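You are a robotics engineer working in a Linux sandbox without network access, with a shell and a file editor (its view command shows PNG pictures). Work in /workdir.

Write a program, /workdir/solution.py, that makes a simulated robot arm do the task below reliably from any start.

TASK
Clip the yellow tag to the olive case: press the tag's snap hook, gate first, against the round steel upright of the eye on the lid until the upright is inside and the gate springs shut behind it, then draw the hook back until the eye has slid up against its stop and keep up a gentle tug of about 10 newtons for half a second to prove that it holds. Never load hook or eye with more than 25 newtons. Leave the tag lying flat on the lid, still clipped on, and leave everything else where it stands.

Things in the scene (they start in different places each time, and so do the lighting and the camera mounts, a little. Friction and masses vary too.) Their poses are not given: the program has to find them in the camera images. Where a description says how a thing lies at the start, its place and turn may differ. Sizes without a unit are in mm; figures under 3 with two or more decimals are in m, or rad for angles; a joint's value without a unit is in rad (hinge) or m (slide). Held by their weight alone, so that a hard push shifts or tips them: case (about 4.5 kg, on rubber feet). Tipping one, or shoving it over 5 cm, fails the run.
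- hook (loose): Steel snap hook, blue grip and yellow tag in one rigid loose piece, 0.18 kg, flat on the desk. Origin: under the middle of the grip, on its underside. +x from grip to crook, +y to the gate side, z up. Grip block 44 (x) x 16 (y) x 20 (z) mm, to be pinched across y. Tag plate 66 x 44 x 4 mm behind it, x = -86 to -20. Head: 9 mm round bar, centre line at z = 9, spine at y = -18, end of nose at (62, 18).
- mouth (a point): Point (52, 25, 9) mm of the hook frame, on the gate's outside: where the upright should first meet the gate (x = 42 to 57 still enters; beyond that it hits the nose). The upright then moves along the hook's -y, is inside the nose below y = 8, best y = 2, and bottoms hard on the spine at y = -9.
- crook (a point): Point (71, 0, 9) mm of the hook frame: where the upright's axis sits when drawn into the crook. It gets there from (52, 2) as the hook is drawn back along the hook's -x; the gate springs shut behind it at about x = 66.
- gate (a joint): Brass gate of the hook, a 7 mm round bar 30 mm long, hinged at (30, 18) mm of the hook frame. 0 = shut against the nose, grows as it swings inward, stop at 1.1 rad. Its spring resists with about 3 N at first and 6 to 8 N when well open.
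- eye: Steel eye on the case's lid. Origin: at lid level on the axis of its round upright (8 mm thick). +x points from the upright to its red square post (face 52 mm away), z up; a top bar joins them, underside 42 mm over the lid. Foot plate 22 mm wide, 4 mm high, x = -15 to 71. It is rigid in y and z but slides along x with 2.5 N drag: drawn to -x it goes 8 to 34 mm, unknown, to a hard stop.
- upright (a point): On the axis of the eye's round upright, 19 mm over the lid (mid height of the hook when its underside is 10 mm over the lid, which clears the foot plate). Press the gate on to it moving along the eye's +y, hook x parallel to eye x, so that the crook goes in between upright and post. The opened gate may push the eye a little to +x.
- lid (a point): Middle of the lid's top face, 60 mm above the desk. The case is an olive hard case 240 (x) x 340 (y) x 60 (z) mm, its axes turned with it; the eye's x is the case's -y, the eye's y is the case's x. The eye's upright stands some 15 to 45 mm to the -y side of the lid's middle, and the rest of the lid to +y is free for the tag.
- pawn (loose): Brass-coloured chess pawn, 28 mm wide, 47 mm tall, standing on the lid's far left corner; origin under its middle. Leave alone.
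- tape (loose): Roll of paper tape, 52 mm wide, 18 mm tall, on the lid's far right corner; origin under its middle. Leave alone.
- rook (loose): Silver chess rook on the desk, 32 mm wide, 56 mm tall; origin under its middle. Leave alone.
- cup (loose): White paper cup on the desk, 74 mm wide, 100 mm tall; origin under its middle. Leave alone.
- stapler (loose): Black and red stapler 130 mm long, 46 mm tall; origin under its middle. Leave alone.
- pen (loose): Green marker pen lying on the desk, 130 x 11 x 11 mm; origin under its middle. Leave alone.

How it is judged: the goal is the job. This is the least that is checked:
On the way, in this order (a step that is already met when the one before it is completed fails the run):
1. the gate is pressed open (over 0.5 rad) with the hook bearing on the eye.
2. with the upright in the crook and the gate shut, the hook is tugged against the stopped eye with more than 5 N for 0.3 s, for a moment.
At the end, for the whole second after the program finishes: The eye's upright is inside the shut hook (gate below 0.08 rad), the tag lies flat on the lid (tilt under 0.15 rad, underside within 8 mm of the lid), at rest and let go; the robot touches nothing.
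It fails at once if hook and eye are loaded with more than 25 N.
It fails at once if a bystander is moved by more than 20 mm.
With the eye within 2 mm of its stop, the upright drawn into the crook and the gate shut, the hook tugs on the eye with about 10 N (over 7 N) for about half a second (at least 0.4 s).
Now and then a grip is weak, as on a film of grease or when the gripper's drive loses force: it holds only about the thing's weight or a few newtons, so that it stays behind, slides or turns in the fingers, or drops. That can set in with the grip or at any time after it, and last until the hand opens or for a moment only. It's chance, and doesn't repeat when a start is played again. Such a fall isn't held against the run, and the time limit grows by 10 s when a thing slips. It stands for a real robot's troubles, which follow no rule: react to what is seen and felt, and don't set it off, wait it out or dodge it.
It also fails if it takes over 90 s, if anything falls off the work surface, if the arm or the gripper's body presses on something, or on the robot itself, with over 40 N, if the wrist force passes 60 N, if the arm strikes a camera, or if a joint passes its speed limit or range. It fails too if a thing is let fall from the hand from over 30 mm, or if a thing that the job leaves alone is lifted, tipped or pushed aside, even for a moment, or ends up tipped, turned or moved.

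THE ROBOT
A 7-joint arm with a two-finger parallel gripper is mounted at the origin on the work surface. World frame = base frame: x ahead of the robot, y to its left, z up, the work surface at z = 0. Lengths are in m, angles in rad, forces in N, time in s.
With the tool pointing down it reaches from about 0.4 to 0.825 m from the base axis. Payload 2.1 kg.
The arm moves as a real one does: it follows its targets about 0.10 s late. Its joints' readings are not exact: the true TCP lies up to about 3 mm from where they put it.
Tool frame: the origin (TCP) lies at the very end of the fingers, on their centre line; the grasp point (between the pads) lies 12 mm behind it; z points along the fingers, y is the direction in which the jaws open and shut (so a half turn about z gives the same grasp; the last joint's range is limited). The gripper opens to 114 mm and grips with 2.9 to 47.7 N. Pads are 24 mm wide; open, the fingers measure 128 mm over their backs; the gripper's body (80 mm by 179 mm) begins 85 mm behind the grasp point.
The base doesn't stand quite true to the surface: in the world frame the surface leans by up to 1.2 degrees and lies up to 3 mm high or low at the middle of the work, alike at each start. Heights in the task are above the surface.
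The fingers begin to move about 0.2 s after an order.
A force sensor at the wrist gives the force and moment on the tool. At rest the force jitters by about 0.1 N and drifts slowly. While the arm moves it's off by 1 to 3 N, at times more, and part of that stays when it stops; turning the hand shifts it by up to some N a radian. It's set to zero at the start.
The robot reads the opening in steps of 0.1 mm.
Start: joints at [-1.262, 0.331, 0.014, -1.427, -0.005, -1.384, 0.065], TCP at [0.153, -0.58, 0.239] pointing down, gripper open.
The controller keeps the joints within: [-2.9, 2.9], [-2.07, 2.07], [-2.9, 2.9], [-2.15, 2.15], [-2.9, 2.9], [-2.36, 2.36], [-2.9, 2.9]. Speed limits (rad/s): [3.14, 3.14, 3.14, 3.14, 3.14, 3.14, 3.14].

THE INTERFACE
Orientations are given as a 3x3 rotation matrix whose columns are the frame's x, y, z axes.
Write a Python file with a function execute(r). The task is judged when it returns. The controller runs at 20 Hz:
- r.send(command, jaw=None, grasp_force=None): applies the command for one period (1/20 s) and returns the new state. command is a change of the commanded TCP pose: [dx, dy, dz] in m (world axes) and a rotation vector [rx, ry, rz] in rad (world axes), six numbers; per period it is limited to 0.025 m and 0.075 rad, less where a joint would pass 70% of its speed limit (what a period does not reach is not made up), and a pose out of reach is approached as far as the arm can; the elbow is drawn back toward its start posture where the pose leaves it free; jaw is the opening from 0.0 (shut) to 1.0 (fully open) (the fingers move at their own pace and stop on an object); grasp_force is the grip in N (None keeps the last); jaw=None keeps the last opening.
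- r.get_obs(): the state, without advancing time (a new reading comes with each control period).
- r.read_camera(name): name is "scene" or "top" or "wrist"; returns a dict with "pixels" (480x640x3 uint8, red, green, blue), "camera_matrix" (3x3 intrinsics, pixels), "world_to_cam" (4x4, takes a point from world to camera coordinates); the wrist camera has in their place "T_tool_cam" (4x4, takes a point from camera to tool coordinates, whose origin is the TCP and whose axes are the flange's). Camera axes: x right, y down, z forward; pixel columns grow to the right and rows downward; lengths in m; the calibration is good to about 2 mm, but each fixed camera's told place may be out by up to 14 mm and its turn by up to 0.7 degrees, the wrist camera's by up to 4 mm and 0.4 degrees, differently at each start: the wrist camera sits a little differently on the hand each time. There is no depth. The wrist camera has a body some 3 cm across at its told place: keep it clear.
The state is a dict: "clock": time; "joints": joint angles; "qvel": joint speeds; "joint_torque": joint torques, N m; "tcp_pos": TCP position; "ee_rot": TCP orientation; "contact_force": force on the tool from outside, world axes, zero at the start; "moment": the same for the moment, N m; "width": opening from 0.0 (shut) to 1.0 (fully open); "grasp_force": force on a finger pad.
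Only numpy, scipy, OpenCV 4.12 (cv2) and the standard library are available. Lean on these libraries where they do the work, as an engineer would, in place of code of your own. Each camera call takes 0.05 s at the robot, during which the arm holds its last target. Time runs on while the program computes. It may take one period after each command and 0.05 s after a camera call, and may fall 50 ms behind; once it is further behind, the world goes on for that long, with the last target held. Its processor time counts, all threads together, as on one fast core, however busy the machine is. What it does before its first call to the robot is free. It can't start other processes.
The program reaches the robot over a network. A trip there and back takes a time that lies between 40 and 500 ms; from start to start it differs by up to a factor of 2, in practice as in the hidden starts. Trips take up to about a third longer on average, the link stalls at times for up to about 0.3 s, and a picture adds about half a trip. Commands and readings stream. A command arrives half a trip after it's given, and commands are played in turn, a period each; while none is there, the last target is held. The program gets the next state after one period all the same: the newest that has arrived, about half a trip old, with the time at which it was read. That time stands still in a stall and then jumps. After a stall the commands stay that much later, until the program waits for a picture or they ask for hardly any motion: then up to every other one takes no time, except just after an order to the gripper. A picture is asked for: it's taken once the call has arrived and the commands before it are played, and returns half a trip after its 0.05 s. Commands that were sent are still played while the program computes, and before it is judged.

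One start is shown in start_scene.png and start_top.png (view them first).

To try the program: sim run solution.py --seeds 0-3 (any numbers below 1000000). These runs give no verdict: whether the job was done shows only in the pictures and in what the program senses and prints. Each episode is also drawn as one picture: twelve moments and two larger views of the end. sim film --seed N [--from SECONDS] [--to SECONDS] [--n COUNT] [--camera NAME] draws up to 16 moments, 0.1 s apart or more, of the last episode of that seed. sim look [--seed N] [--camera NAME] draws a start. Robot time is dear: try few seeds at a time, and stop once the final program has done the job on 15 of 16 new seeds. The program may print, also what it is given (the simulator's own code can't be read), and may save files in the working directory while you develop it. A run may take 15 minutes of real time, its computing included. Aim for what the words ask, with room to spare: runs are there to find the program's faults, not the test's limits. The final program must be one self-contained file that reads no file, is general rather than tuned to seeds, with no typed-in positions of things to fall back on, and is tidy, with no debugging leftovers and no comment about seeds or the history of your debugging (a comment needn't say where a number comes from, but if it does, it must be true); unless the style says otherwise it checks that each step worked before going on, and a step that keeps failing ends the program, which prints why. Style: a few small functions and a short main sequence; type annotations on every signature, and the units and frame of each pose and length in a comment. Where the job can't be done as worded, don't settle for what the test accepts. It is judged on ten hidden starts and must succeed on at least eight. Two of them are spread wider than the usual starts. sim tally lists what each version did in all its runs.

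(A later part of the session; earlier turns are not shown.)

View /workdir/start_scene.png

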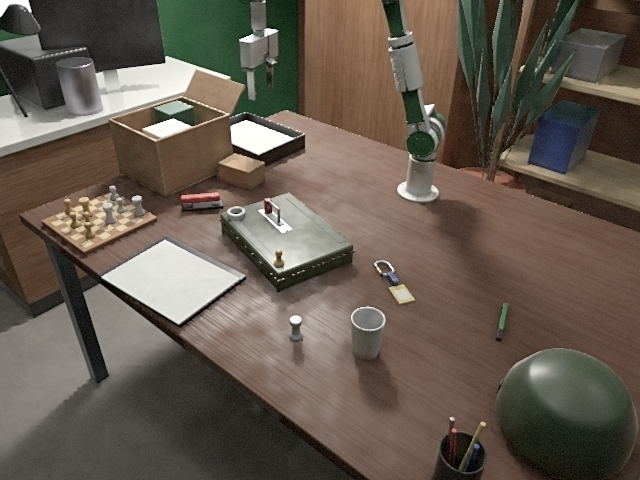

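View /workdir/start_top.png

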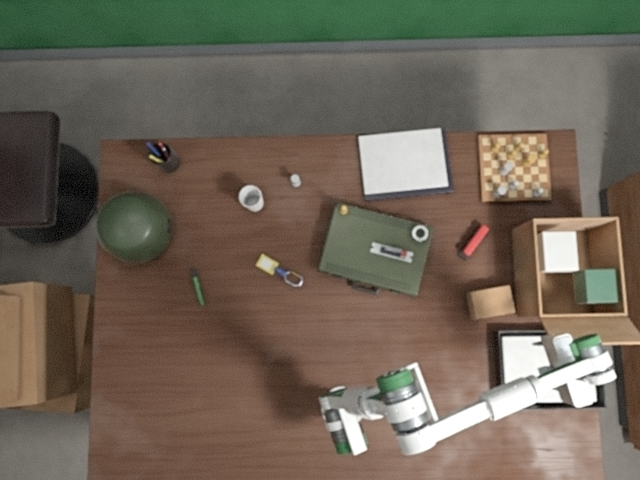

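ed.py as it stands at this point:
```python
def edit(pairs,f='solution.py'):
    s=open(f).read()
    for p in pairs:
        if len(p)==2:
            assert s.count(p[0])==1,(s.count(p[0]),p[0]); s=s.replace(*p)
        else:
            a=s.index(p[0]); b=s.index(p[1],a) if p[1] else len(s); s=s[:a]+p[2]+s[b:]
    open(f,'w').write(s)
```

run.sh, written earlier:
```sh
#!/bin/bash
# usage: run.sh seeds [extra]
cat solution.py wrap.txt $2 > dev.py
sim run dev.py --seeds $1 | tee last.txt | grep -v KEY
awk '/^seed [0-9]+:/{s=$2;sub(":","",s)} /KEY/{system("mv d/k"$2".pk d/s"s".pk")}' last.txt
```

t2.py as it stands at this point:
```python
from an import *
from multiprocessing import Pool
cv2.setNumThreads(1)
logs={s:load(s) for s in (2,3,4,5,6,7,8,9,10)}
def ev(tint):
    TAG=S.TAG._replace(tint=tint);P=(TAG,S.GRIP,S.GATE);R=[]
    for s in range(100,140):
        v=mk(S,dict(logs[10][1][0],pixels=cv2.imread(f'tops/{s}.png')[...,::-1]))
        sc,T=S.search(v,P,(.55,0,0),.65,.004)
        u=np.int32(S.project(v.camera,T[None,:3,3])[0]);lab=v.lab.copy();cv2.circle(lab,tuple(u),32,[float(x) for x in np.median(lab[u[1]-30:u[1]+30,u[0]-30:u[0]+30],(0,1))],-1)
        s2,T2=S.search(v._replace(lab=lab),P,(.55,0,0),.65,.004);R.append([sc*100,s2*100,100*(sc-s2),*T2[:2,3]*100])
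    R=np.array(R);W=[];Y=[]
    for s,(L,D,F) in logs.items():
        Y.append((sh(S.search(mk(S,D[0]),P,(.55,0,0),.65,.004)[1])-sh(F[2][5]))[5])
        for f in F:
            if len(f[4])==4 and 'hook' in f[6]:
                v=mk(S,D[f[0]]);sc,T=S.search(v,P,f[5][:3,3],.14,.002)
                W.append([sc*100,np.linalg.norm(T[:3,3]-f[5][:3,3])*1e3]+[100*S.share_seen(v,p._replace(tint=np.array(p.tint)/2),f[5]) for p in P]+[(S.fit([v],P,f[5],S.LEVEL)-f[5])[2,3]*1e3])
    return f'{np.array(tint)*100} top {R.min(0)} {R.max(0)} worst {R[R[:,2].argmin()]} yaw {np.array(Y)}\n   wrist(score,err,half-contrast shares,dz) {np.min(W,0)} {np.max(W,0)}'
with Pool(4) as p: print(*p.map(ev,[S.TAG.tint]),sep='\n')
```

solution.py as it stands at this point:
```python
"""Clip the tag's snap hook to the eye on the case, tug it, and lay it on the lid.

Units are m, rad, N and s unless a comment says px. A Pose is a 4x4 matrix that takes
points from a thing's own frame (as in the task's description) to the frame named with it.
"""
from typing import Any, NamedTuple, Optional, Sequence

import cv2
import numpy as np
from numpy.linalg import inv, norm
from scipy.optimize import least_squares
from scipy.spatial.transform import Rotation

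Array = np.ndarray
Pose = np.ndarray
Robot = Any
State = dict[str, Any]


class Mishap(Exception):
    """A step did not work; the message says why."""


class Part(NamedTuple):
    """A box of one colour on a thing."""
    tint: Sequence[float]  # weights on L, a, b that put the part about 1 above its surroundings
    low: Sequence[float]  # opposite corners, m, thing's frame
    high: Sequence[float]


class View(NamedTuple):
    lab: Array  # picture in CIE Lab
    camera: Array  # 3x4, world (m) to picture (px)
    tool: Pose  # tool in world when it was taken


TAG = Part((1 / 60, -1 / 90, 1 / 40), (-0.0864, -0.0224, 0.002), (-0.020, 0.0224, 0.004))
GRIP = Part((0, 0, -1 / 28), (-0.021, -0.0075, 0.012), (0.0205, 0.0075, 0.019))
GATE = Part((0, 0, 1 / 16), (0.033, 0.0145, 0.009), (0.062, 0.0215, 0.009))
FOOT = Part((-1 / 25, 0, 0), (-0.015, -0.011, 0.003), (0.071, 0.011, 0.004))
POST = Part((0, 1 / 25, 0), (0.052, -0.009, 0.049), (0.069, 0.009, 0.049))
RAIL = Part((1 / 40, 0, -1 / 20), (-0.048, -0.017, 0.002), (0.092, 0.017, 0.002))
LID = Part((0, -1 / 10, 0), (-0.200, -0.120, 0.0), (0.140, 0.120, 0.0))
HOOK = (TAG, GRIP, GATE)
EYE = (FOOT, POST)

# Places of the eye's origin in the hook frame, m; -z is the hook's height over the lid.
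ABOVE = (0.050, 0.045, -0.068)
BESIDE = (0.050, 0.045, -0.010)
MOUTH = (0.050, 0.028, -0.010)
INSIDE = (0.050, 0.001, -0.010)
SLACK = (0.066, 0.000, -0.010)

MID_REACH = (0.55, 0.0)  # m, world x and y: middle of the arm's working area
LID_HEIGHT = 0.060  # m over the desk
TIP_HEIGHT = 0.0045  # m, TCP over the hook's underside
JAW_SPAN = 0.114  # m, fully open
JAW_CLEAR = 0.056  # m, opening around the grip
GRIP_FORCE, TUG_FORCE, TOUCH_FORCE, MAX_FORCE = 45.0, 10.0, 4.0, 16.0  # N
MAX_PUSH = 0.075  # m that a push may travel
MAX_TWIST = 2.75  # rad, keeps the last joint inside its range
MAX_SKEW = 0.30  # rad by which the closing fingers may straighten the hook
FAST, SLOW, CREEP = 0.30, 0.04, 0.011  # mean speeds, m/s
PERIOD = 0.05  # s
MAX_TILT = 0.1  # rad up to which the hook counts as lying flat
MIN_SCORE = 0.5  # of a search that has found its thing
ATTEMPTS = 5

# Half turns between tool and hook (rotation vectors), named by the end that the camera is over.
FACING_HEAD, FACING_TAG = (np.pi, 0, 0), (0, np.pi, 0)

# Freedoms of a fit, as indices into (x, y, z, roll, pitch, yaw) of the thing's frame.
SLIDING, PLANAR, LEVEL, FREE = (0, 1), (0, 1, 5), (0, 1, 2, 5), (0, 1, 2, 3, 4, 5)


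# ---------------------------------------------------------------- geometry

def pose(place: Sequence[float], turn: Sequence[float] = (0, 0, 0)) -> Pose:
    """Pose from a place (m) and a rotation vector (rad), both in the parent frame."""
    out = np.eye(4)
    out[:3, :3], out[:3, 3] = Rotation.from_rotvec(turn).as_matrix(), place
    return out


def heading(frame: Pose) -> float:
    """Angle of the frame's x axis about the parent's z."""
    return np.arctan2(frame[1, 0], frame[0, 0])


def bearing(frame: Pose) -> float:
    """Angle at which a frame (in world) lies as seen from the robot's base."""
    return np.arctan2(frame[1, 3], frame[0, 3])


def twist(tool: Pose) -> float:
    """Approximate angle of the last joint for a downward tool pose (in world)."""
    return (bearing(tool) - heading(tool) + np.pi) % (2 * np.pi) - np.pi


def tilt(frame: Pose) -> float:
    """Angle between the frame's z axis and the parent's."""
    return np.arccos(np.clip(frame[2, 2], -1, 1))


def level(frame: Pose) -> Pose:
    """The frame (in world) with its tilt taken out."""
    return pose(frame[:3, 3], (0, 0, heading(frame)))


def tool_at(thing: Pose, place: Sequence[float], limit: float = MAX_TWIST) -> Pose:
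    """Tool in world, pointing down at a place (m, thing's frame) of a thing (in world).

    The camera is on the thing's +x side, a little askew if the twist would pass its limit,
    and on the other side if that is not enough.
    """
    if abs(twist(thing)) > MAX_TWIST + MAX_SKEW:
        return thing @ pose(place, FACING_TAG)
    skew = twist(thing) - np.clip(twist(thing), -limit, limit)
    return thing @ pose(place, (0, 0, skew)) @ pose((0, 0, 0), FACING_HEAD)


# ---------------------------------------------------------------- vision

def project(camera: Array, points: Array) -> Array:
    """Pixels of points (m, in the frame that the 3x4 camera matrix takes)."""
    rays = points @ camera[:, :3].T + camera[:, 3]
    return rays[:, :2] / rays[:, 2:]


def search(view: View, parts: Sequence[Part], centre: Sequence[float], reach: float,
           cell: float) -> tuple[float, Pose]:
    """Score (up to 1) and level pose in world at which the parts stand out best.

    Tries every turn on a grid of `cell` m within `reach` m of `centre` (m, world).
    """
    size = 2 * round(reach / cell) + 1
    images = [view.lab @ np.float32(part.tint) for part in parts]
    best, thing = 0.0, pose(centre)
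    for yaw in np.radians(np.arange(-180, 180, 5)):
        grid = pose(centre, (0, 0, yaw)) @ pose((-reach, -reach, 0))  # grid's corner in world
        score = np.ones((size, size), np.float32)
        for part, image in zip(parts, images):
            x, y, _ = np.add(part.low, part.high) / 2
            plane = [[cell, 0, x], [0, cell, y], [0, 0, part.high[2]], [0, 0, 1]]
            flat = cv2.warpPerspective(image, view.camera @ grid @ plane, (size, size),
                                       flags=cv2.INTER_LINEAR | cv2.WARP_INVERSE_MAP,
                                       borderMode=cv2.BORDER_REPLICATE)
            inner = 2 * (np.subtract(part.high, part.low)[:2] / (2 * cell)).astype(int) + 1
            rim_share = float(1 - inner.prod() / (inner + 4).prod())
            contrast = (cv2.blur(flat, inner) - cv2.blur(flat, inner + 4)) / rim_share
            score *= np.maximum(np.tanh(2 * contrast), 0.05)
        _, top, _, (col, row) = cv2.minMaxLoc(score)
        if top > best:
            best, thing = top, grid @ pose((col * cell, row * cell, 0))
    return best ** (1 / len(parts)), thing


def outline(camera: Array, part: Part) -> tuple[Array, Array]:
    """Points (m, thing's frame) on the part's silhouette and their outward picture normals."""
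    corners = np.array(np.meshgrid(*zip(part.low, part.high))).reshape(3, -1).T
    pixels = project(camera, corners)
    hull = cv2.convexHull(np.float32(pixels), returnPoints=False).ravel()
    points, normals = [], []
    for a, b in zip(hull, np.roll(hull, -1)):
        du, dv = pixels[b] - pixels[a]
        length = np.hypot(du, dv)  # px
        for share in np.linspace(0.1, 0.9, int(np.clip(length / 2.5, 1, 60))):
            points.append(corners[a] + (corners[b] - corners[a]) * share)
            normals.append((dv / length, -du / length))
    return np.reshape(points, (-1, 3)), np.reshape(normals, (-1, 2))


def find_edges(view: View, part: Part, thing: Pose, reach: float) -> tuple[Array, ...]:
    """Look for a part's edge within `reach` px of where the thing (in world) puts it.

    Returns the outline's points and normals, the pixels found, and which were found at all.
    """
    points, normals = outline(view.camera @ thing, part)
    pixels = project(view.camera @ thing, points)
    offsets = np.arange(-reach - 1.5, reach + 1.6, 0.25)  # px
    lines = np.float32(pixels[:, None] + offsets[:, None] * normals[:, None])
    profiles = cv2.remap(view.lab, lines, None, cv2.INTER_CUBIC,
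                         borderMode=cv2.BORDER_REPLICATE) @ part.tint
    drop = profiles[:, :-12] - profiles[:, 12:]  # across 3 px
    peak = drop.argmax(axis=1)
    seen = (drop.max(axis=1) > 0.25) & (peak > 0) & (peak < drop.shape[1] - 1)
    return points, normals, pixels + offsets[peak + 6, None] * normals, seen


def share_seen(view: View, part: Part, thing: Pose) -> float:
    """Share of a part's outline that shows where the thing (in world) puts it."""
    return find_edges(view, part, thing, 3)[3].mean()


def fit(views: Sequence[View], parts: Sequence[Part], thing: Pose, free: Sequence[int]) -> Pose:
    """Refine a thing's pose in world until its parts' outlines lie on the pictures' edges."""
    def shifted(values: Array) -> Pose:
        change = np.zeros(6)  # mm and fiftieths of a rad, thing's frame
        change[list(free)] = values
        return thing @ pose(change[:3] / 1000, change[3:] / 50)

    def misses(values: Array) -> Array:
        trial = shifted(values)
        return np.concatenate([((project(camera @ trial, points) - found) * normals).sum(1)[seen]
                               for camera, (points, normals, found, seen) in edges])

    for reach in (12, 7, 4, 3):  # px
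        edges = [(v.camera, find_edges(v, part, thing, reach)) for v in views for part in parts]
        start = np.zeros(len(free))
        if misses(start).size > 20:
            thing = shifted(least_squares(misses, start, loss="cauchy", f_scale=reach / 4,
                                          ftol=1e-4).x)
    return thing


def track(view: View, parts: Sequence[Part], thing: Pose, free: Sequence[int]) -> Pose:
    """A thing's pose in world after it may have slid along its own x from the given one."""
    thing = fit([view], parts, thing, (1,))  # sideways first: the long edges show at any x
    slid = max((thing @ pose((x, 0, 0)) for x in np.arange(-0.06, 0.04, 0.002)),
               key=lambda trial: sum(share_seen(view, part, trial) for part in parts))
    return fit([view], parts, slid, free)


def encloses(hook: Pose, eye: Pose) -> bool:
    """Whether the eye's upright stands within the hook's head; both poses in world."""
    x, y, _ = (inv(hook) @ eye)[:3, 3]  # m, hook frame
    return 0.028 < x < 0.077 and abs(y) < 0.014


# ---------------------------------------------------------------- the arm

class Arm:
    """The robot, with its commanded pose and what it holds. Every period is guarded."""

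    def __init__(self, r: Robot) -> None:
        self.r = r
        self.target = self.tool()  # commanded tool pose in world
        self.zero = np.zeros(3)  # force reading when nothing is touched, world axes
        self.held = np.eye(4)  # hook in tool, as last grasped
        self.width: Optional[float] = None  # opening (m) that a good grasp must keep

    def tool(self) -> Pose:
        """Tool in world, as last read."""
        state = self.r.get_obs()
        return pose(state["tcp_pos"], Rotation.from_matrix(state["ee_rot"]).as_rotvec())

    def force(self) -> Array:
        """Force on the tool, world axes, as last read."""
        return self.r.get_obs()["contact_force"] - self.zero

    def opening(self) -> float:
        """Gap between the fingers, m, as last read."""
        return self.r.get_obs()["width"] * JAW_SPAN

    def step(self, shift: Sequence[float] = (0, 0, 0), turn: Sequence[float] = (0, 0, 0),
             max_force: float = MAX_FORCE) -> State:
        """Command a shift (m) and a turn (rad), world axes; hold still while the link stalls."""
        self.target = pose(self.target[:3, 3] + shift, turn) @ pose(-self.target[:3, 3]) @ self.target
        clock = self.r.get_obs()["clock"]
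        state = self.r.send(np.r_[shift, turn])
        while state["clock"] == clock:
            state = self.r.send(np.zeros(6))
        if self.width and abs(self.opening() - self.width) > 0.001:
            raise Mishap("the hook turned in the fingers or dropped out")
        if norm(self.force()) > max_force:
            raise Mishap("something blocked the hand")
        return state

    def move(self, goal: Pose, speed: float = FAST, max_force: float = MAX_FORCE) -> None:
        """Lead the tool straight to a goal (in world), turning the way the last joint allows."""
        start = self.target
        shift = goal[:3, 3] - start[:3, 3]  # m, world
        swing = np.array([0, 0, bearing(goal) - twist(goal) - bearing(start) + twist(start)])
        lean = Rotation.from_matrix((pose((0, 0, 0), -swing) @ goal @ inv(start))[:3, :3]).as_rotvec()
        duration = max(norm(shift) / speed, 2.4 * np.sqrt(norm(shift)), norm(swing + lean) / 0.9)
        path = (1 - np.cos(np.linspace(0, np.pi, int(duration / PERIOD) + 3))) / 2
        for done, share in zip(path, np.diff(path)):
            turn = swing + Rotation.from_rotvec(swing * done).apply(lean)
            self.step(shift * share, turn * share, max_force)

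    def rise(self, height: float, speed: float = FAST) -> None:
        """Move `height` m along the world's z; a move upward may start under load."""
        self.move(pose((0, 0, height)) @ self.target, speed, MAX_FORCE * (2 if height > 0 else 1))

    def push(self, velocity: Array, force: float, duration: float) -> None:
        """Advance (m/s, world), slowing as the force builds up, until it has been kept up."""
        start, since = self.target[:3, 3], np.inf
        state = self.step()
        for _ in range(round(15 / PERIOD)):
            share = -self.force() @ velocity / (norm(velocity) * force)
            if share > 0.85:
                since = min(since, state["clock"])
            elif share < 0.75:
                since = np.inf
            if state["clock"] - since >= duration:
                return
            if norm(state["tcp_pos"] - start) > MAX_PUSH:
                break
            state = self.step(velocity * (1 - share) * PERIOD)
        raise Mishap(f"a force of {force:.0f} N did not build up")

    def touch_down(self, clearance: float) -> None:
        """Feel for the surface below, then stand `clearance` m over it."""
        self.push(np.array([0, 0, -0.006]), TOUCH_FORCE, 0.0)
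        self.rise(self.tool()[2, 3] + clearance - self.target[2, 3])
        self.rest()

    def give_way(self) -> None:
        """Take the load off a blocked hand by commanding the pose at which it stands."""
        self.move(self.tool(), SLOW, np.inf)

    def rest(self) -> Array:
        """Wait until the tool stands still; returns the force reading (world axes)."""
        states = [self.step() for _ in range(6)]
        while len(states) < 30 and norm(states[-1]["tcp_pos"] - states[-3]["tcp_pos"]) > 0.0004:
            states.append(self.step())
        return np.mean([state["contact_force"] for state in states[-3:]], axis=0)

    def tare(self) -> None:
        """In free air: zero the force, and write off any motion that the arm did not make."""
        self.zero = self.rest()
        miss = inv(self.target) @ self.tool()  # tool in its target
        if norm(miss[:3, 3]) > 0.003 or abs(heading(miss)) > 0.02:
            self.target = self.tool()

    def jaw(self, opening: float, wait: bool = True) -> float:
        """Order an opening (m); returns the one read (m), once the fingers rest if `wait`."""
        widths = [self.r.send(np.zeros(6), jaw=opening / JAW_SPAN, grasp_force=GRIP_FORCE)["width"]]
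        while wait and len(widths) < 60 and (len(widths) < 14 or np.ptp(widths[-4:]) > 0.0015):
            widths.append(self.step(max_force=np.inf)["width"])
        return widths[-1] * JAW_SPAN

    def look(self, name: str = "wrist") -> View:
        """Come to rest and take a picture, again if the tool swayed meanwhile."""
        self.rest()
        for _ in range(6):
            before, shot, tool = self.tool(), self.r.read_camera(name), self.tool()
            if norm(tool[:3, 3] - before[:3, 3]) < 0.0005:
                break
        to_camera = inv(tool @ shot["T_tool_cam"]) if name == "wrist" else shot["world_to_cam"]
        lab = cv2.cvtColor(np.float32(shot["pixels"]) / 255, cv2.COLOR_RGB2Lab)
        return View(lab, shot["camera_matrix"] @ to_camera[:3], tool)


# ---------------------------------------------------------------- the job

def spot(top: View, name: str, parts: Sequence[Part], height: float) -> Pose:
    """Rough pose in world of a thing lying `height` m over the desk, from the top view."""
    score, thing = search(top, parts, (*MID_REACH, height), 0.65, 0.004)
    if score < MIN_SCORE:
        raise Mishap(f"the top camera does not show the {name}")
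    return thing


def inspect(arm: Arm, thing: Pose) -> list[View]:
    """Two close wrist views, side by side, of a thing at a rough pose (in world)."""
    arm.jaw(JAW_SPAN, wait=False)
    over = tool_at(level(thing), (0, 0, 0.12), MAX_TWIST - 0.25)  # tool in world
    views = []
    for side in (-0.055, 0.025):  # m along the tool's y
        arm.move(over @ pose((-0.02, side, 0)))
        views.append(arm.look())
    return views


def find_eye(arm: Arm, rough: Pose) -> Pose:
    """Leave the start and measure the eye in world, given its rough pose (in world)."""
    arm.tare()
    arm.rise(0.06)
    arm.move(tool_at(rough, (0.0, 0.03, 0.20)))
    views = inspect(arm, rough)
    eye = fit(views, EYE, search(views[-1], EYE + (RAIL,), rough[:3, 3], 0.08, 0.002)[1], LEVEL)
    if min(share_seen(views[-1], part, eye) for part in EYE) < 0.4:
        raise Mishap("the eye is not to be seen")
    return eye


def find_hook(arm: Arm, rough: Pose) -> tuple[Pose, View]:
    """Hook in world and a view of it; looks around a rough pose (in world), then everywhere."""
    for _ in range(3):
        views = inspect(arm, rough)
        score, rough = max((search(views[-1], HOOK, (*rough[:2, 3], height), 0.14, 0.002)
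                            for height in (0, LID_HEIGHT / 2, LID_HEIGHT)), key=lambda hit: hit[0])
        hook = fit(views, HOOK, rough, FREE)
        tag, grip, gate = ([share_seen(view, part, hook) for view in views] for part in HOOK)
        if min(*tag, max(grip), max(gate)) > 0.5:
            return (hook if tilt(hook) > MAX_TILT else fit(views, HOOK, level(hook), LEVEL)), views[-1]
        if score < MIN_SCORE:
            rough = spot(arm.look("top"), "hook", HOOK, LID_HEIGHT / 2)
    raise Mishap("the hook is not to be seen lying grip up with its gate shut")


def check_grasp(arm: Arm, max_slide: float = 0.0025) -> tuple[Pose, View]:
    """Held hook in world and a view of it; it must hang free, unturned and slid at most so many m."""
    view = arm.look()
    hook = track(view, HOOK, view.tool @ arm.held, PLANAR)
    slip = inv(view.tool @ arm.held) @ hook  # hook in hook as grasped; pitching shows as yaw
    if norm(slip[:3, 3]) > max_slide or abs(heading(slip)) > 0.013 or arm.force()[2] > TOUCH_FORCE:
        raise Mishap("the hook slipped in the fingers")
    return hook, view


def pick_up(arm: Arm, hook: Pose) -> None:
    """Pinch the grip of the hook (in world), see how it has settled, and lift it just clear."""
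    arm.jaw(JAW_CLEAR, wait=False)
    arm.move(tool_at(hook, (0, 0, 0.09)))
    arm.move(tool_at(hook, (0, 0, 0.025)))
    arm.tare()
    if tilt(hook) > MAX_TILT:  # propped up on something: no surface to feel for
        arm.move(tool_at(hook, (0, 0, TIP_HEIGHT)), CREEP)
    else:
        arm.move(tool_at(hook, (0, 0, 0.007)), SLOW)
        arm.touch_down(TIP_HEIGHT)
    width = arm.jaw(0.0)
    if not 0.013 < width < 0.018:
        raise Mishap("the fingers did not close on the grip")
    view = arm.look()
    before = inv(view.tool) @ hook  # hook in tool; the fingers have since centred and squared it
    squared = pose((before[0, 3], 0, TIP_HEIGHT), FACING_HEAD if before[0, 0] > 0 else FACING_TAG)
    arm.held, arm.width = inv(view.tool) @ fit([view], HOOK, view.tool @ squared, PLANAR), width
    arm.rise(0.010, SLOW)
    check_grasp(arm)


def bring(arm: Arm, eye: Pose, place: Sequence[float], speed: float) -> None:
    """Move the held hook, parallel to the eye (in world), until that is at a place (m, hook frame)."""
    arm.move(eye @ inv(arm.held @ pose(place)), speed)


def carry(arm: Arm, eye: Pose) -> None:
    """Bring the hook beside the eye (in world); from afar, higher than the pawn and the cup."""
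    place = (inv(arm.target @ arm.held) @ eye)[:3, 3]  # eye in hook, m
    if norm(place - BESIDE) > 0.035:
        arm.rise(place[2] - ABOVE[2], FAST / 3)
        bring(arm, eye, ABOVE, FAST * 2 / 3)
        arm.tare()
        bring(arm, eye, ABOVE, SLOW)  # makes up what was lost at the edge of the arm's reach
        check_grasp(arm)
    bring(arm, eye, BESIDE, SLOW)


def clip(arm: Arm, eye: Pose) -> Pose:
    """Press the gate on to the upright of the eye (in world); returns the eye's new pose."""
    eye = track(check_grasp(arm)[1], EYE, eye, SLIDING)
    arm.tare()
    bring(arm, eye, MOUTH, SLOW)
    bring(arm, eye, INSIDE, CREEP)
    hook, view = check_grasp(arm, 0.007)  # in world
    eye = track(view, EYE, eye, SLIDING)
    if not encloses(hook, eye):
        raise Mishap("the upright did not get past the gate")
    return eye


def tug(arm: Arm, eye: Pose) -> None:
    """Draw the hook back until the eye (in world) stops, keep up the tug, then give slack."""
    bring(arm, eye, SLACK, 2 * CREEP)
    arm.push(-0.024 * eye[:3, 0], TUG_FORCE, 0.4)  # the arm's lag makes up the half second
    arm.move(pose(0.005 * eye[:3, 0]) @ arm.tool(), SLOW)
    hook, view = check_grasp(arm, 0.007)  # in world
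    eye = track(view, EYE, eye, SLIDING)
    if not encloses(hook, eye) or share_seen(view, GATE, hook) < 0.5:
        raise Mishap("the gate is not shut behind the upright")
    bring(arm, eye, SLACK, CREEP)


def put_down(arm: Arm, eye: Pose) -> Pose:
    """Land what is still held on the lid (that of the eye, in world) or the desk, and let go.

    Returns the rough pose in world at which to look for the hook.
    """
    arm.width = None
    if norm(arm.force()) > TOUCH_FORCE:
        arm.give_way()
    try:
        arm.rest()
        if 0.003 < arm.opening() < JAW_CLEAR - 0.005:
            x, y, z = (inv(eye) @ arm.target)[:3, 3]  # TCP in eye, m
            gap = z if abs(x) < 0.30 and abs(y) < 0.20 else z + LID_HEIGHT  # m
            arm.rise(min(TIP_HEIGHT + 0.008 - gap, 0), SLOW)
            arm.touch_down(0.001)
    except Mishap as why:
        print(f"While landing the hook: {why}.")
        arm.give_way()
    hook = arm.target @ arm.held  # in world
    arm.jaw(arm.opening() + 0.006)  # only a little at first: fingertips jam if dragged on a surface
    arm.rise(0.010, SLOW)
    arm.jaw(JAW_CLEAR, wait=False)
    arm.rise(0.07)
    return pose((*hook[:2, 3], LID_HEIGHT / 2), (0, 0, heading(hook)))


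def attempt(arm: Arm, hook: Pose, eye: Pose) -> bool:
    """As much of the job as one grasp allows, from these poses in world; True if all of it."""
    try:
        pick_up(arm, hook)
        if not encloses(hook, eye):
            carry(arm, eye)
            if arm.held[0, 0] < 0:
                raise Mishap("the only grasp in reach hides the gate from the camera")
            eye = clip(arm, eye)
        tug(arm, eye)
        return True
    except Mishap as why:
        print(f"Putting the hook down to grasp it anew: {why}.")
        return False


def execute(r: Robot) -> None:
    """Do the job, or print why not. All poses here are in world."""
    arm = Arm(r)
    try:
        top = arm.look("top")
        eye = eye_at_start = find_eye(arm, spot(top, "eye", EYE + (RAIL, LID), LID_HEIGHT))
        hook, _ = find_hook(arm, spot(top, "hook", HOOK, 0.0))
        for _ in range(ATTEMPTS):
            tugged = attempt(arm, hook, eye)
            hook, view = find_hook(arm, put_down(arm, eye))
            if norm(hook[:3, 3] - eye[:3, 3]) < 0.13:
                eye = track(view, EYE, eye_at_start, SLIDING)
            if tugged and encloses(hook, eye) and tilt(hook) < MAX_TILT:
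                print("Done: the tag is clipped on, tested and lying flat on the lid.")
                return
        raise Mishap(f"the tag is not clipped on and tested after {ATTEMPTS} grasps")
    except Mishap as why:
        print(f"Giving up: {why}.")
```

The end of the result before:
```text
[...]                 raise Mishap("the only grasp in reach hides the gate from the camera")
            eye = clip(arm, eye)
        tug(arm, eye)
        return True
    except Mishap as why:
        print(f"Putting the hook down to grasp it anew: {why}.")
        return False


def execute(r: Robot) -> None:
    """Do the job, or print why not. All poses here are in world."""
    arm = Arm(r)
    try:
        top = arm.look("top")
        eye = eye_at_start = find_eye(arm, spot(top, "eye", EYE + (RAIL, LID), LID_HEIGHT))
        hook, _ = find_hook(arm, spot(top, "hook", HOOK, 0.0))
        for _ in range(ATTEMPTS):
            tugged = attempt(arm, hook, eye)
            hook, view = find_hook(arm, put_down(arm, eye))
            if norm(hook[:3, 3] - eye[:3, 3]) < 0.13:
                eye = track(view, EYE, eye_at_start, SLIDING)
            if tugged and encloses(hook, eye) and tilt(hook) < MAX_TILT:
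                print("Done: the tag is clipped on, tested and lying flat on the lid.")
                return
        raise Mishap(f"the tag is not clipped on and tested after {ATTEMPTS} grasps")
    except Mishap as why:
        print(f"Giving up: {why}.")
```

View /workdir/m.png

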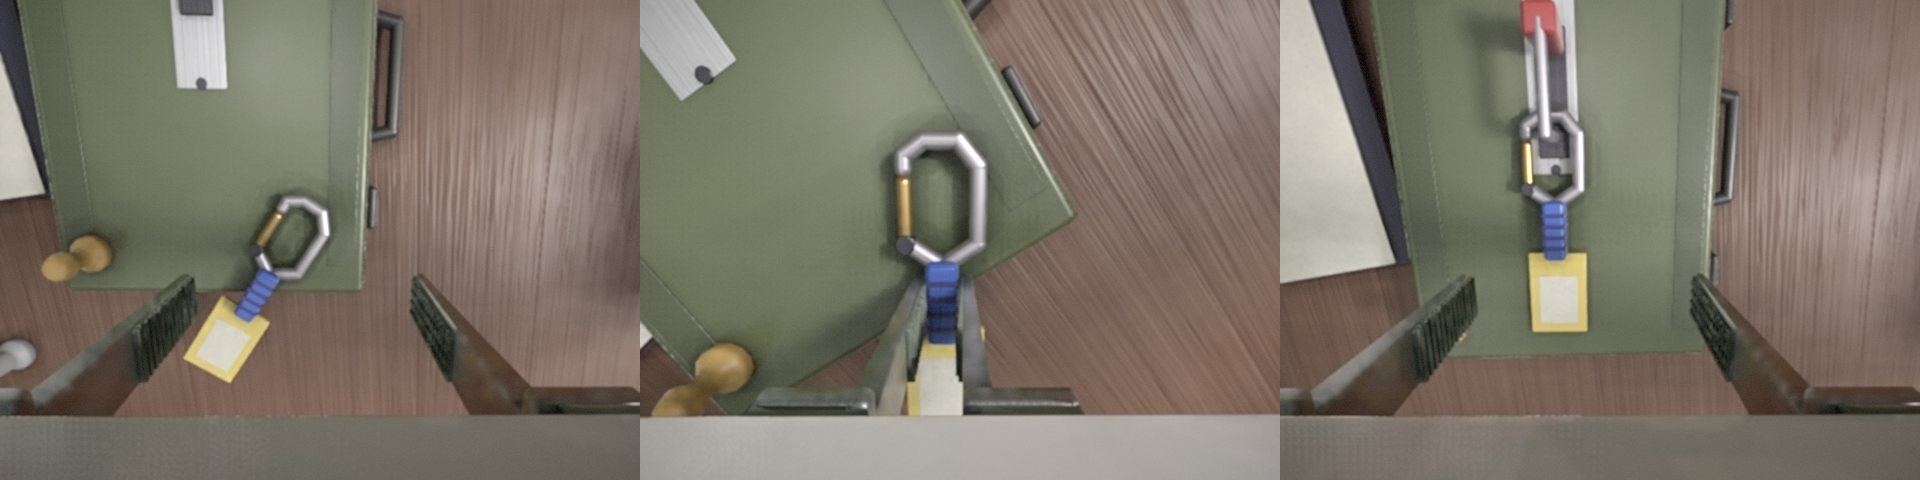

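```bash
cd /workdir; python3 - <<'E'
from ed import edit
edit([
("        self.target = pose(self.target[:3, 3] + shift, turn) @ pose(-self.target[:3, 3]) @ self.target\n",
 "        place = self.target[:3, 3]  # m, world\n        self.target = pose(place + shift, turn) @ pose(-place) @ self.target\n"),
("        lean = Rotation.from_matrix((pose((0, 0, 0), -swing) @ goal @ inv(start))[:3, :3]).as_rotvec()\n",
 "        whole = Rotation.from_matrix(goal[:3, :3] @ start[:3, :3].T)\n        lean = (Rotation.from_rotvec(-swing) * whole).as_rotvec()  # the turn without its swing\n"),
("start, since = self.target[:3, 3], np.inf","start, since = self.target[:3, 3], np.inf  # m, world; s"),
("        start = self.target\n","        start = self.target  # tool in world\n"),
("> 0.003 or abs(heading(miss)) > 0.02","> 0.005 or abs(heading(miss)) > 0.03"),
("    arm.tare()\n    arm.rise(0.06)","    arm.tare()\n    arm.target = arm.tool()  # only now has the arm settled on its first target\n    arm.rise(0.06)"),
("            return (hook if tilt(hook) > MAX_TILT else fit(views, HOOK, level(hook), LEVEL)), views[-1]\n",
 "            if tilt(hook) <= MAX_TILT:\n                hook = fit(views, HOOK, level(hook), LEVEL)\n            return hook, views[-1]\n"),
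('"""Held hook in world and a view of it; it must hang free, unturned and slid at most so many m."""','"""Held hook in world and a view of it. It must hang free, unturned, within `max_slide` m."""'),
('"""Move the held hook, parallel to the eye (in world), until that is at a place (m, hook frame)."""','"""Move the held hook so that the eye (in world) is parallel, at a place (m, hook frame)."""'),
("    arm.jaw(arm.opening() + 0.006)  # only a little at first: fingertips jam if dragged on a surface\n","    arm.jaw(min(arm.opening() + 0.006, JAW_SPAN))  # no wider yet: tips jam if dragged on a surface\n"),
('"""Angle of the frame\'s x axis about the parent\'s z."""','"""Angle (rad) of the frame\'s x axis about its parent frame\'s z."""'),
('"""Angle between the frame\'s z axis and the parent\'s."""','"""Angle (rad) between the frame\'s z axis and its parent frame\'s."""'),
("def search(",'''def contrast_map(image: Array, camera: Array, part: Part, size: int, cell: float) -> Array:
    """How far a part stands out from its rim, for the thing's origin on each node of a grid.

    The camera matrix takes the grid's frame (m); the nodes are `cell` m apart.
    """
    x, y, _ = np.add(part.low, part.high) / 2  # m, thing's frame
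    plane = [[cell, 0, x], [0, cell, y], [0, 0, part.high[2]], [0, 0, 1]]
    flat = cv2.warpPerspective(image, camera @ plane, (size, size), borderMode=cv2.BORDER_REPLICATE,
                               flags=cv2.INTER_LINEAR | cv2.WARP_INVERSE_MAP)
    inner = 2 * (np.subtract(part.high, part.low)[:2] / (2 * cell)).astype(int) + 1  # nodes
    rim_share = float(1 - inner.prod() / (inner + 4).prod())
    return (cv2.blur(flat, inner) - cv2.blur(flat, inner + 4)) / rim_share


def search('''),
("            x, y, _ = np.add(part.low, part.high) / 2\n","            score *=","            contrast = contrast_map(image, view.camera @ grid, part, size, cell)\n"),
])
E
awk 'length>100' solution.py; python3 an.py "
L,D,F=load(10);R=[]
for s in range(100,140):
    v=mk(S,dict(D[0],pixels=cv2.imread(f'tops/{s}.png')[...,::-1]));T=S.search(v,S.HOOK,(.55,0,0),.65,.004)[1]
    C=S.search(v,[S.Part((1/80,0,-1/40),(-.03,-.03,.09),(.03,.03,.09))],(.72,.3,0),.1,.004)[1];x,y,_=(np.linalg.inv(T)@C)[:3,3]*1e3
    R.append(np.hypot(max(abs(x)-40,0),max(abs(y)-90,0))-37)
print(np.sort(R))"
sed -i 's/x>-0.345/x>-0.368/' i5.txt; ./run.sh 6 i5.txt; python3 an.py "summ(6);fits(6)
L,D,F=load(6);ids=sorted({f[0] for f in F if f[6]=='find_hook'});cv2.imwrite('m.png',np.hstack([D[i]['pixels'] for i in (ids[1],min(ids[1]+1,len(D)-1),-1)])[...,::-1])"
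```

View /workdir/m.png

```text
[ 45.8  76.1  78.6  81.1  81.8  82.7  86.5  89.   99.5  99.8 106.5 107.3 112.  112.1 113.2 115.8 117.6 124.4 125.8 128.5 131.  134.1 139.8 140.8 144.4 152.5 167.6 171.5 182.8 183.7 185.8 191.5 192.5
 199.2 212.1 216.8 229.5 239.9 260.2 299.7]
seed 6: ran (67.06 s, 2.56 s of it while the program computed)
  peaks (forces smoothed over 0.04 s; joint_speed as a share of its limit): {'wrist_N': 10.29, 'joint_speed': 0.38}
  printed:
    Putting the hook down to grasp it anew: the hook turned in the fingers or dropped out.
    Done: the tag is clipped on, tested and lying flat on the lid.
seed 6 drawn, picture: /workdir/pics/film_23_6.png
1 run
s6 T65 eye [ 556. -223.   62.  -95.] hook [524. 424.   2. -85.] q7 2.33 q4 -1.84 press 6.8 tug 9.9 >7 0.95 >9 0.60 land 7.6 pick 8.5 zres -0.3 slip 0.4/0.003 end [65.5  1.  -1.8  0.2] slid -34
 5   7.9 find_eye                     [ 556.  -222.9   62.4    0.     0.   -95. ] d [ 1.6  1.4  2.4  0.   0.  -0. ] [0.93, 0.95]
10  14.1 find_hook                    [523.8 423.5   1.8   1.   -0.3 -85.2] d [-0.2 -1.2  1.8  1.  -0.3 -0.2] [0.91, 1.0, 1.0]
10  14.1 find_hook                    [523.8 423.5   1.7   0.    0.  -85.2] d [ 0.  -0.1 -0.1  0.   0.  -0. ] [0.91, 1.0, 1.0]
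11  21.7 attempt/pick_up              [523.3 424.   -0.6   0.    0.  -84.8] d [-0.6 -0.3  0.   0.   0.   0.3] [0.14, 1.0, 1.0]
12  22.7 attempt/pick_up/check_grasp/track [523.3 423.9   9.1  -0.   -0.  -84.9] d [ 0.  0. -0.  0.  0. -0.] [0.14, 1.0, 1.0]
16  32.4 find_hook                    [ 541.3   80.5    2.4    1.     0.2 -100.9] d [-15.1   5.  -27.6   1.    0.2  -0.9] [0.92, 1.0, 1.0]
16  32.4 find_hook                    [ 541.2   80.5    2.6    0.     0.  -100.9] d [ 0.1 -0.1  0.2  0.   0.  -0.1] [0.92, 1.0, 1.0]
17  39.5 attempt/pick_up              [ 540.7   79.5    0.7    0.     0.  -100.5] d [ 1.1 -0.2  0.   0.   0.   0.4] [0.15, 0.99, 1.0]
18  40.4 attempt/pick_up/check_grasp/track [ 540.5   79.4   10.4   -0.    -0.  -100.6] d [-0.   0.   0.   0.   0.  -0.1] [0.15, 1.0, 1.0]
20  45.0 attempt/carry/check_grasp/track [ 515.3 -168.8  130.3   -0.    -0.   -95. ] d [-0.3  0.   0.   0.   0.   0. ] [0.14, 0.98, 1.0]
21  47.2 attempt/clip/check_grasp/track [ 515.3 -168.8   72.    -0.    -0.   -95. ] d [-0.3  0.   0.   0.   0.  -0. ] [0.14, 0.98, 0.96]
21  47.2 attempt/clip/track           [ 555.7 -223.3   62.4    0.     0.   -95. ] d [ 0.3 -0.   0.   0.   0.   0. ] [0.63, 0.64]
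22  51.3 attempt/clip/check_grasp/track [ 560.5 -173.9   73.1    0.2   -0.1  -95.1] d [-0.4  0.   0.  -0.   0.  -0.1] [0.14, 0.98, 0.95]
22  51.3 attempt/clip/track           [ 555.1 -230.    62.4    0.     0.   -95. ] d [0.8 0.1 0.  0.  0.  0. ] [0.79, 0.71]
23  56.5 attempt/tug/check_grasp/track [ 565.1 -117.6   72.1    0.2   -0.2  -95.2] d [-0.4  0.1 -0.   0.   0.  -0.2] [0.14, 1.0, 0.98]
23  56.5 attempt/tug/track            [ 558.5 -190.    62.4    0.     0.   -95. ] d [-0.2 -0.4  0.   0.   0.   0. ] [0.8, 0.27]
27  65.3 find_hook                    [ 563.9 -124.1   63.9    1.5   -0.   -95.1] d [ 2.  -0.4  3.9  1.5 -0.  -0.1] [0.91, 1.0, 1.0]
27  65.3 find_hook                    [ 563.7 -124.2   64.1    0.     0.   -95.2] d [ 0.1 -0.2  0.2  0.   0.  -0.1] [0.92, 1.0, 1.0]
27  65.3 track                        [ 558.7 -189.5   62.4    0.     0.   -95. ] d [-1.6 -0.2  0.   0.   0.   0. ] [0.81, 0.67]
```

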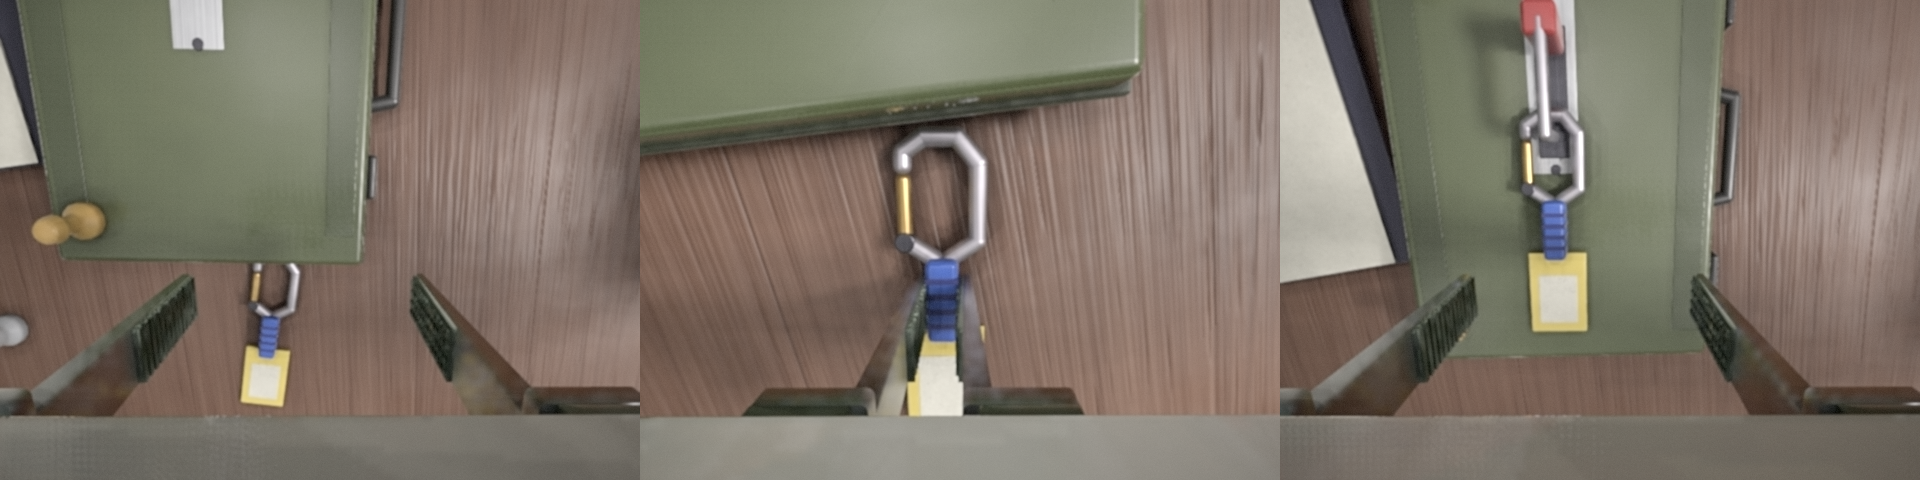

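```bash
cd /workdir; python3 - <<'E'
from ed import edit
edit([("makes up the half second\n","makes up the half second\n    print(f\"The eye is at its stop and holds a tug of {arm.force() @ eye[:3, 0]:.1f} N.\")\n")])
E
sim run solution.py --seeds 2000-2007
```

```text
seed 2000: ran (48.43 s, 2.17 s of it while the program computed)
  peaks (forces smoothed over 0.04 s; joint_speed as a share of its limit): {'wrist_N': 10.78, 'joint_speed': 0.35}
  printed:
    The eye is at its stop and holds a tug of 9.8 N.
    Done: the tag is clipped on, tested and lying flat on the lid.
seed 2001: ran (47.65 s, 2.19 s of it while the program computed)
  peaks (forces smoothed over 0.04 s; joint_speed as a share of its limit): {'wrist_N': 10.73, 'joint_speed': 0.36}
  printed:
    The eye is at its stop and holds a tug of 9.9 N.
    Done: the tag is clipped on, tested and lying flat on the lid.
seed 2002: ran (48.84 s, 2.08 s of it while the program computed)
  peaks (forces smoothed over 0.04 s; joint_speed as a share of its limit): {'wrist_N': 11.47, 'joint_speed': 0.34}
  printed:
    The eye is at its stop and holds a tug of 10.5 N.
    Done: the tag is clipped on, tested and lying flat on the lid.
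seed 2003: ran (45.92 s, 2.26 s of it while the program computed)
  peaks (forces smoothed over 0.04 s; joint_speed as a share of its limit): {'wrist_N': 9.99, 'joint_speed': 0.39}
  printed:
    The eye is at its stop and holds a tug of 9.7 N.
    Done: the tag is clipped on, tested and lying flat on the lid.
seed 2004: ran (44.9 s, 2.08 s of it while the program computed)
  peaks (forces smoothed over 0.04 s; joint_speed as a share of its limit): {'wrist_N': 10.48, 'joint_speed': 0.42}
  printed:
    The eye is at its stop and holds a tug of 9.5 N.
    Done: the tag is clipped on, tested and lying flat on the lid.
seed 2005: ran (63.83 s, 2.38 s of it while the program computed)
  peaks (forces smoothed over 0.04 s; joint_speed as a share of its limit): {'wrist_N': 10.85, 'joint_speed': 0.85}
  printed:
    Putting the hook down to grasp it anew: the hook turned in the fingers or dropped out.
    The eye is at its stop and holds a tug of 9.7 N.
    Done: the tag is clipped on, tested and lying flat on the lid.
seed 2006: ran (47.23 s, 2.08 s of it while the program computed)
  peaks (forces smoothed over 0.04 s; joint_speed as a share of its limit): {'wrist_N': 10.27, 'joint_speed': 0.34}
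  printed:
    The eye is at its stop and holds a tug of 9.5 N.
    Done: the tag is clipped on, tested and lying flat on the lid.
seed 2007: ran (65.47 s, 2.31 s of it while the program computed)
  peaks (forces smoothed over 0.04 s; joint_speed as a share of its limit): {'wrist_N': 11.22, 'joint_speed': 0.64}
  printed:
    Putting the hook down to grasp it anew: the hook slipped in the fingers.
    The eye is at its stop and holds a tug of 10.6 N.
    Done: the tag is clipped on, tested and lying flat on the lid.
seed 2000 drawn, picture: /workdir/pics/film_31_2000.png
seed 2001 drawn, picture: /workdir/pics/film_31_2001.png
seed 2002 drawn, picture: /workdir/pics/film_31_2002.png
seed 2003 drawn, picture: /workdir/pics/film_31_2003.png
seed 2004 drawn, picture: /workdir/pics/film_31_2004.png
seed 2005 drawn, picture: /workdir/pics/film_31_2005.png
seed 2006 drawn, picture: /workdir/pics/film_31_2006.png
seed 2007 drawn, picture: /workdir/pics/film_31_2007.png
8 run
```

View /workdir/pics/film_31_2005.png

```bash
cd /workdir; ./run.sh 2005; python3 an.py "
np.set_printoptions(precision=2)
for s in (2005,8,12,101):
  L,D,F=load(s);v=np.array([abs(o['qvel']).max() for _,o,_ in L]);k=v.argmax();summ(s)
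  for c,o,w in L[k-(10 if s==2005 else 1):k+(6 if s==2005 else 1)]: print('%.2f'%o['clock'],c[[0,1,2,5]]*20,o['tcp_pos'],o['joints'],o['qvel'],w)
"
```

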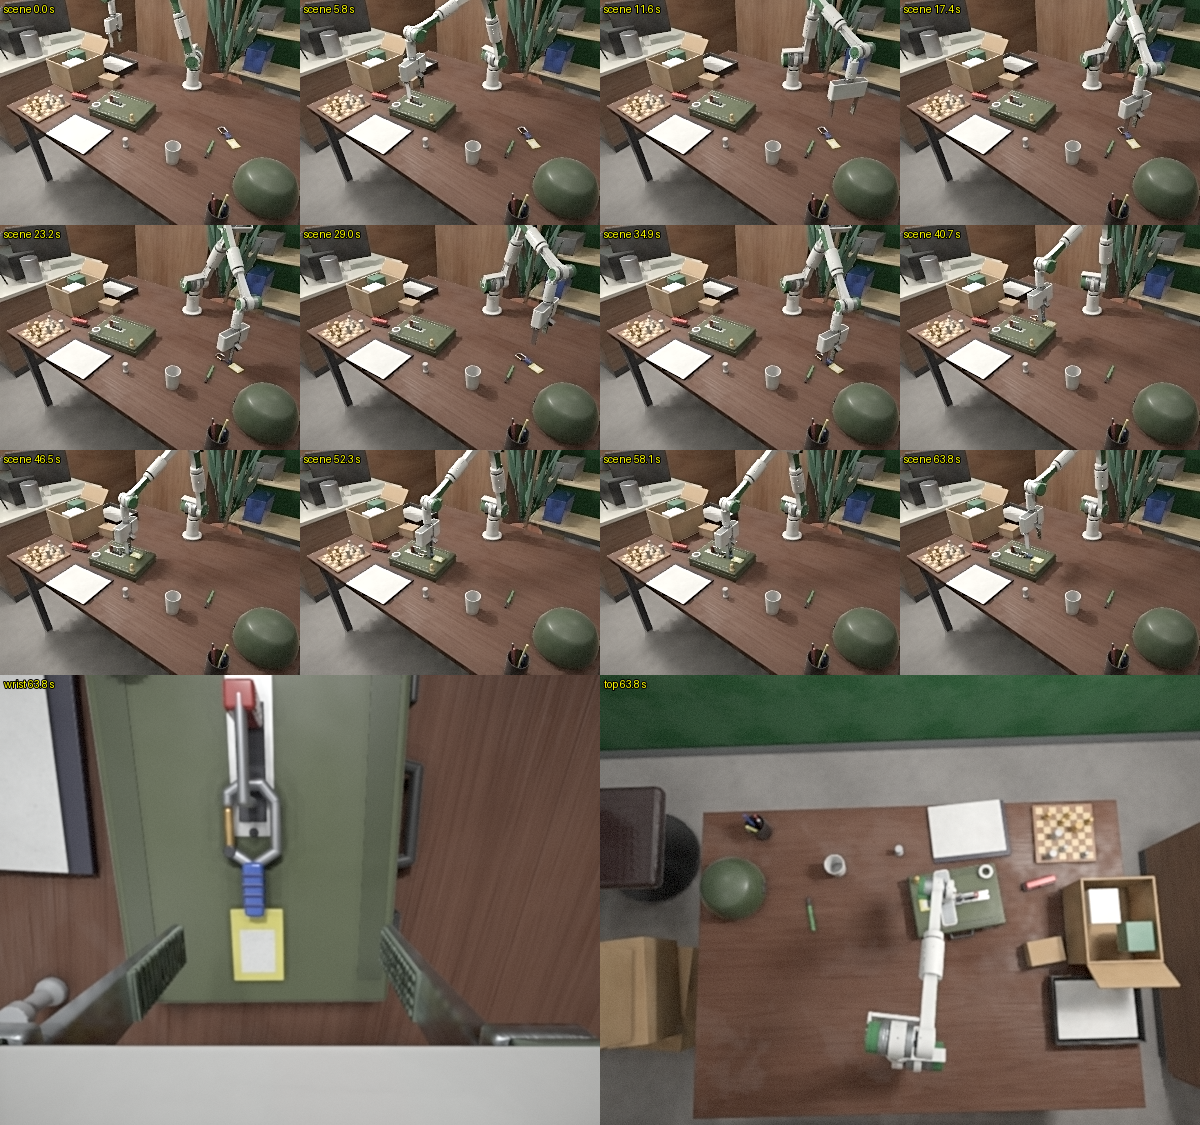

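```text
seed 2005: ran (71.04 s, 2.87 s of it while the program computed)
  peaks (forces smoothed over 0.04 s; joint_speed as a share of its limit): {'wrist_N': 10.65, 'joint_speed': 0.85}
  printed:
    Putting the hook down to grasp it anew: the hook slipped in the fingers.
    The eye is at its stop and holds a tug of 9.8 N.
    Done: the tag is clipped on, tested and lying flat on the lid.
seed 2005 drawn, picture: /workdir/pics/film_32_2005.png
1 run
s2005 T69 eye [ 545. -194.   62.  -82.] hook [ 371.  435.   -1. -125.] q7 2.76 q4 -2.00 press 12.5 tug 9.8 >7 0.95 >9 0.60 land 8.8 pick 7.6 zres -0.2 slip 1.3/0.006 end [65.6   0.05  1.46 -0.16] slid -9
21.42 [0 0 0 0] [0.37 0.43 0.  ] [ 1.06  0.53 -0.17 -1.75  0.11 -0.88  2.73] [-0.01 -0.    0.01 -0.   -0.01  0.    0.01] attempt/pick_up/jaw/step
21.47 [0 0 0 0] [0.37 0.43 0.  ] [ 1.06  0.53 -0.17 -1.75  0.11 -0.88  2.73] [-0.01 -0.    0.01  0.   -0.01  0.    0.  ] attempt/pick_up/jaw/step
21.52 [0 0 0 0] [0.37 0.43 0.  ] [ 1.06  0.53 -0.17 -1.75  0.11 -0.88  2.73] [-0.01  0.    0.01 -0.   -0.01  0.    0.  ] attempt/pick_up/jaw/step
21.57 [0 0 0 0] [0.37 0.43 0.  ] [ 1.06  0.53 -0.17 -1.75  0.11 -0.88  2.73] [-0.01 -0.    0.01 -0.   -0.01 -0.    0.  ] attempt/pick_up/jaw/step
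21.62 [0 0 0 0] [0.37 0.43 0.  ] [ 1.06  0.53 -0.17 -1.75  0.11 -0.88  2.73] [-0.   -0.    0.01  0.   -0.    0.    0.01] attempt/pick_up/jaw/step
21.67 [0 0 0 0] [0.37 0.43 0.  ] [ 1.06  0.53 -0.17 -1.75  0.11 -0.88  2.73] [-0.01 -0.    0.01 -0.   -0.01  0.    0.  ] attempt/pick_up/jaw/step
21.72 [0 0 0 0] [0.37 0.43 0.  ] [ 1.06  0.53 -0.17 -1.75  0.11 -0.88  2.73] [-0.   -0.    0.    0.   -0.01  0.    0.01] attempt/pick_up/jaw/step
21.77 [0 0 0 0] [0.37 0.43 0.  ] [ 1.06  0.53 -0.17 -1.75  0.11 -0.88  2.73] [-0.01 -0.    0.01  0.   -0.    0.    0.01] attempt/pick_up/jaw/step
21.82 [0 0 0 0] [0.37 0.43 0.  ] [ 1.06  0.53 -0.17 -1.75  0.11 -0.88  2.73] [-0.01 -0.    0.01 -0.   -0.01  0.    0.  ] attempt/pick_up/jaw/step
21.87 [0 0 0 0] [0.37 0.43 0.  ] [ 1.06  0.53 -0.17 -1.75  0.11 -0.88  2.73] [ 0.01  0.   -0.01  0.    0.03 -0.07  0.13] attempt/pick_up/jaw/step
21.92 [0 0 0 0] [0.37 0.43 0.  ] [ 1.06  0.53 -0.17 -1.75  0.11 -0.88  2.72] [ 0.01  0.    0.01  0.03 -0.2   0.04 -2.66] attempt/pick_up/jaw/step
21.97 [0 0 0 0] [0.37 0.44 0.  ] [ 1.06  0.53 -0.17 -1.75  0.11 -0.88  2.72] [-0.02  0.    0.01  0.03 -0.01  0.   -0.37] attempt/pick_up/jaw/step
22.02 [0 0 0 0] [0.37 0.44 0.  ] [ 1.06  0.53 -0.17 -1.75  0.11 -0.87  2.72] [-0.01 -0.01  0.   -0.01  0.02  0.02 -0.03] attempt/pick_up/jaw/step
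22.07 [0 0 0 0] [0.37 0.44 0.  ] [ 1.06  0.53 -0.17 -1.75  0.11 -0.87  2.72] [-0.01 -0.    0.01  0.    0.01 -0.   -0.06] attempt/pick_up/jaw/step
22.12 [0 0 0 0] [0.37 0.44 0.  ] [ 1.06  0.53 -0.17 -1.75  0.11 -0.87  2.72] [-0.01 -0.    0.01  0.01 -0.   -0.01  0.03] attempt/pick_up/look/rest/step
22.17 [0 0 0 0] [0.37 0.44 0.  ] [ 1.06  0.53 -0.17 -1.75  0.11 -0.87  2.72] [-0.01  0.    0.01  0.   -0.   -0.02  0.02] attempt/pick_up/look/rest/step
s8 T48 eye [ 546. -175.   65.  -81.] hook [ 477.  344.    2. -128.] q7 2.82 q4 -1.96 press 6.4 tug 10.1 >7 0.85 >9 0.65 land 7.3 pick 7.2 zres -0.1 slip 0.3/0.005 end [63.33  0.36  2.53 -0.27] slid -32
23.68 [-0.03 -0.23  0.    0.79] [0.46 0.23 0.09] [ 0.55  0.28 -0.02 -1.84  0.   -1.01  2.27] [-0.41 -0.29 -0.05 -0.38 -0.    0.1  -1.44] attempt/carry/bring/move/step
23.74 [-0.03 -0.21  0.    0.72] [0.46 0.22 0.09] [ 0.53  0.27 -0.02 -1.86  0.   -1.01  2.18] [-0.38 -0.27 -0.07 -0.36  0.01  0.08 -1.45] attempt/carry/bring/move/step
s12 T64 eye [ 447.  -43.   62. -101.] hook [411. 389.   0. -69.] q7 2.17 q4 -2.06 press 6.2 tug 10.4 >7 1.00 >9 0.85 land 11.6 pick 7.9 zres -0.1 slip 0.3/0.002 end [64.72  0.88  0.37  0.1 ] slid -18
3.31 [ 0.22  0.37 -0.02 -0.29] [ 0.32 -0.3   0.28] [-0.84 -0.05  0.16 -1.76  0.   -1.42  0.86] [ 0.62 -0.26  0.39 -0.3   0.05  0.05  1.31] find_eye/move/step
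3.36 [ 0.21  0.36 -0.02 -0.29] [ 0.33 -0.28  0.28] [-0.81 -0.06  0.19 -1.77  0.01 -1.42  0.93] [ 0.59 -0.21  0.42 -0.25  0.09  0.05  1.32] find_eye/move/step
s101 T69 eye [ 478. -108.   62.  -91.] hook [ 344.  400.   -1. -132.] q7 1.68 q4 -2.05 press 6.7 tug 10.6 >7 1.00 >9 0.66 land 9.6 pick 8.1 zres 0.1 slip 0.3/0.004 end [64.77  0.69  1.47 -0.1 ] slid -29
37.61 [ 0.02  0.01  0.   -1.32] [ 0.47 -0.05  0.15] [ 0.28  0.18 -0.33 -1.85  0.07 -1.12  0.13] [ 0.05  0.06 -0.05  0.06  0.03 -0.01  1.39] find_hook/inspect/move/step
37.67 [ 0.02  0.01  0.   -1.3 ] [ 0.47 -0.05  0.15] [ 0.28  0.19 -0.34 -1.84  0.07 -1.12  0.21] [ 0.05  0.06 -0.05  0.07  0.03 -0.01  1.39] find_hook/inspect/move/step
```

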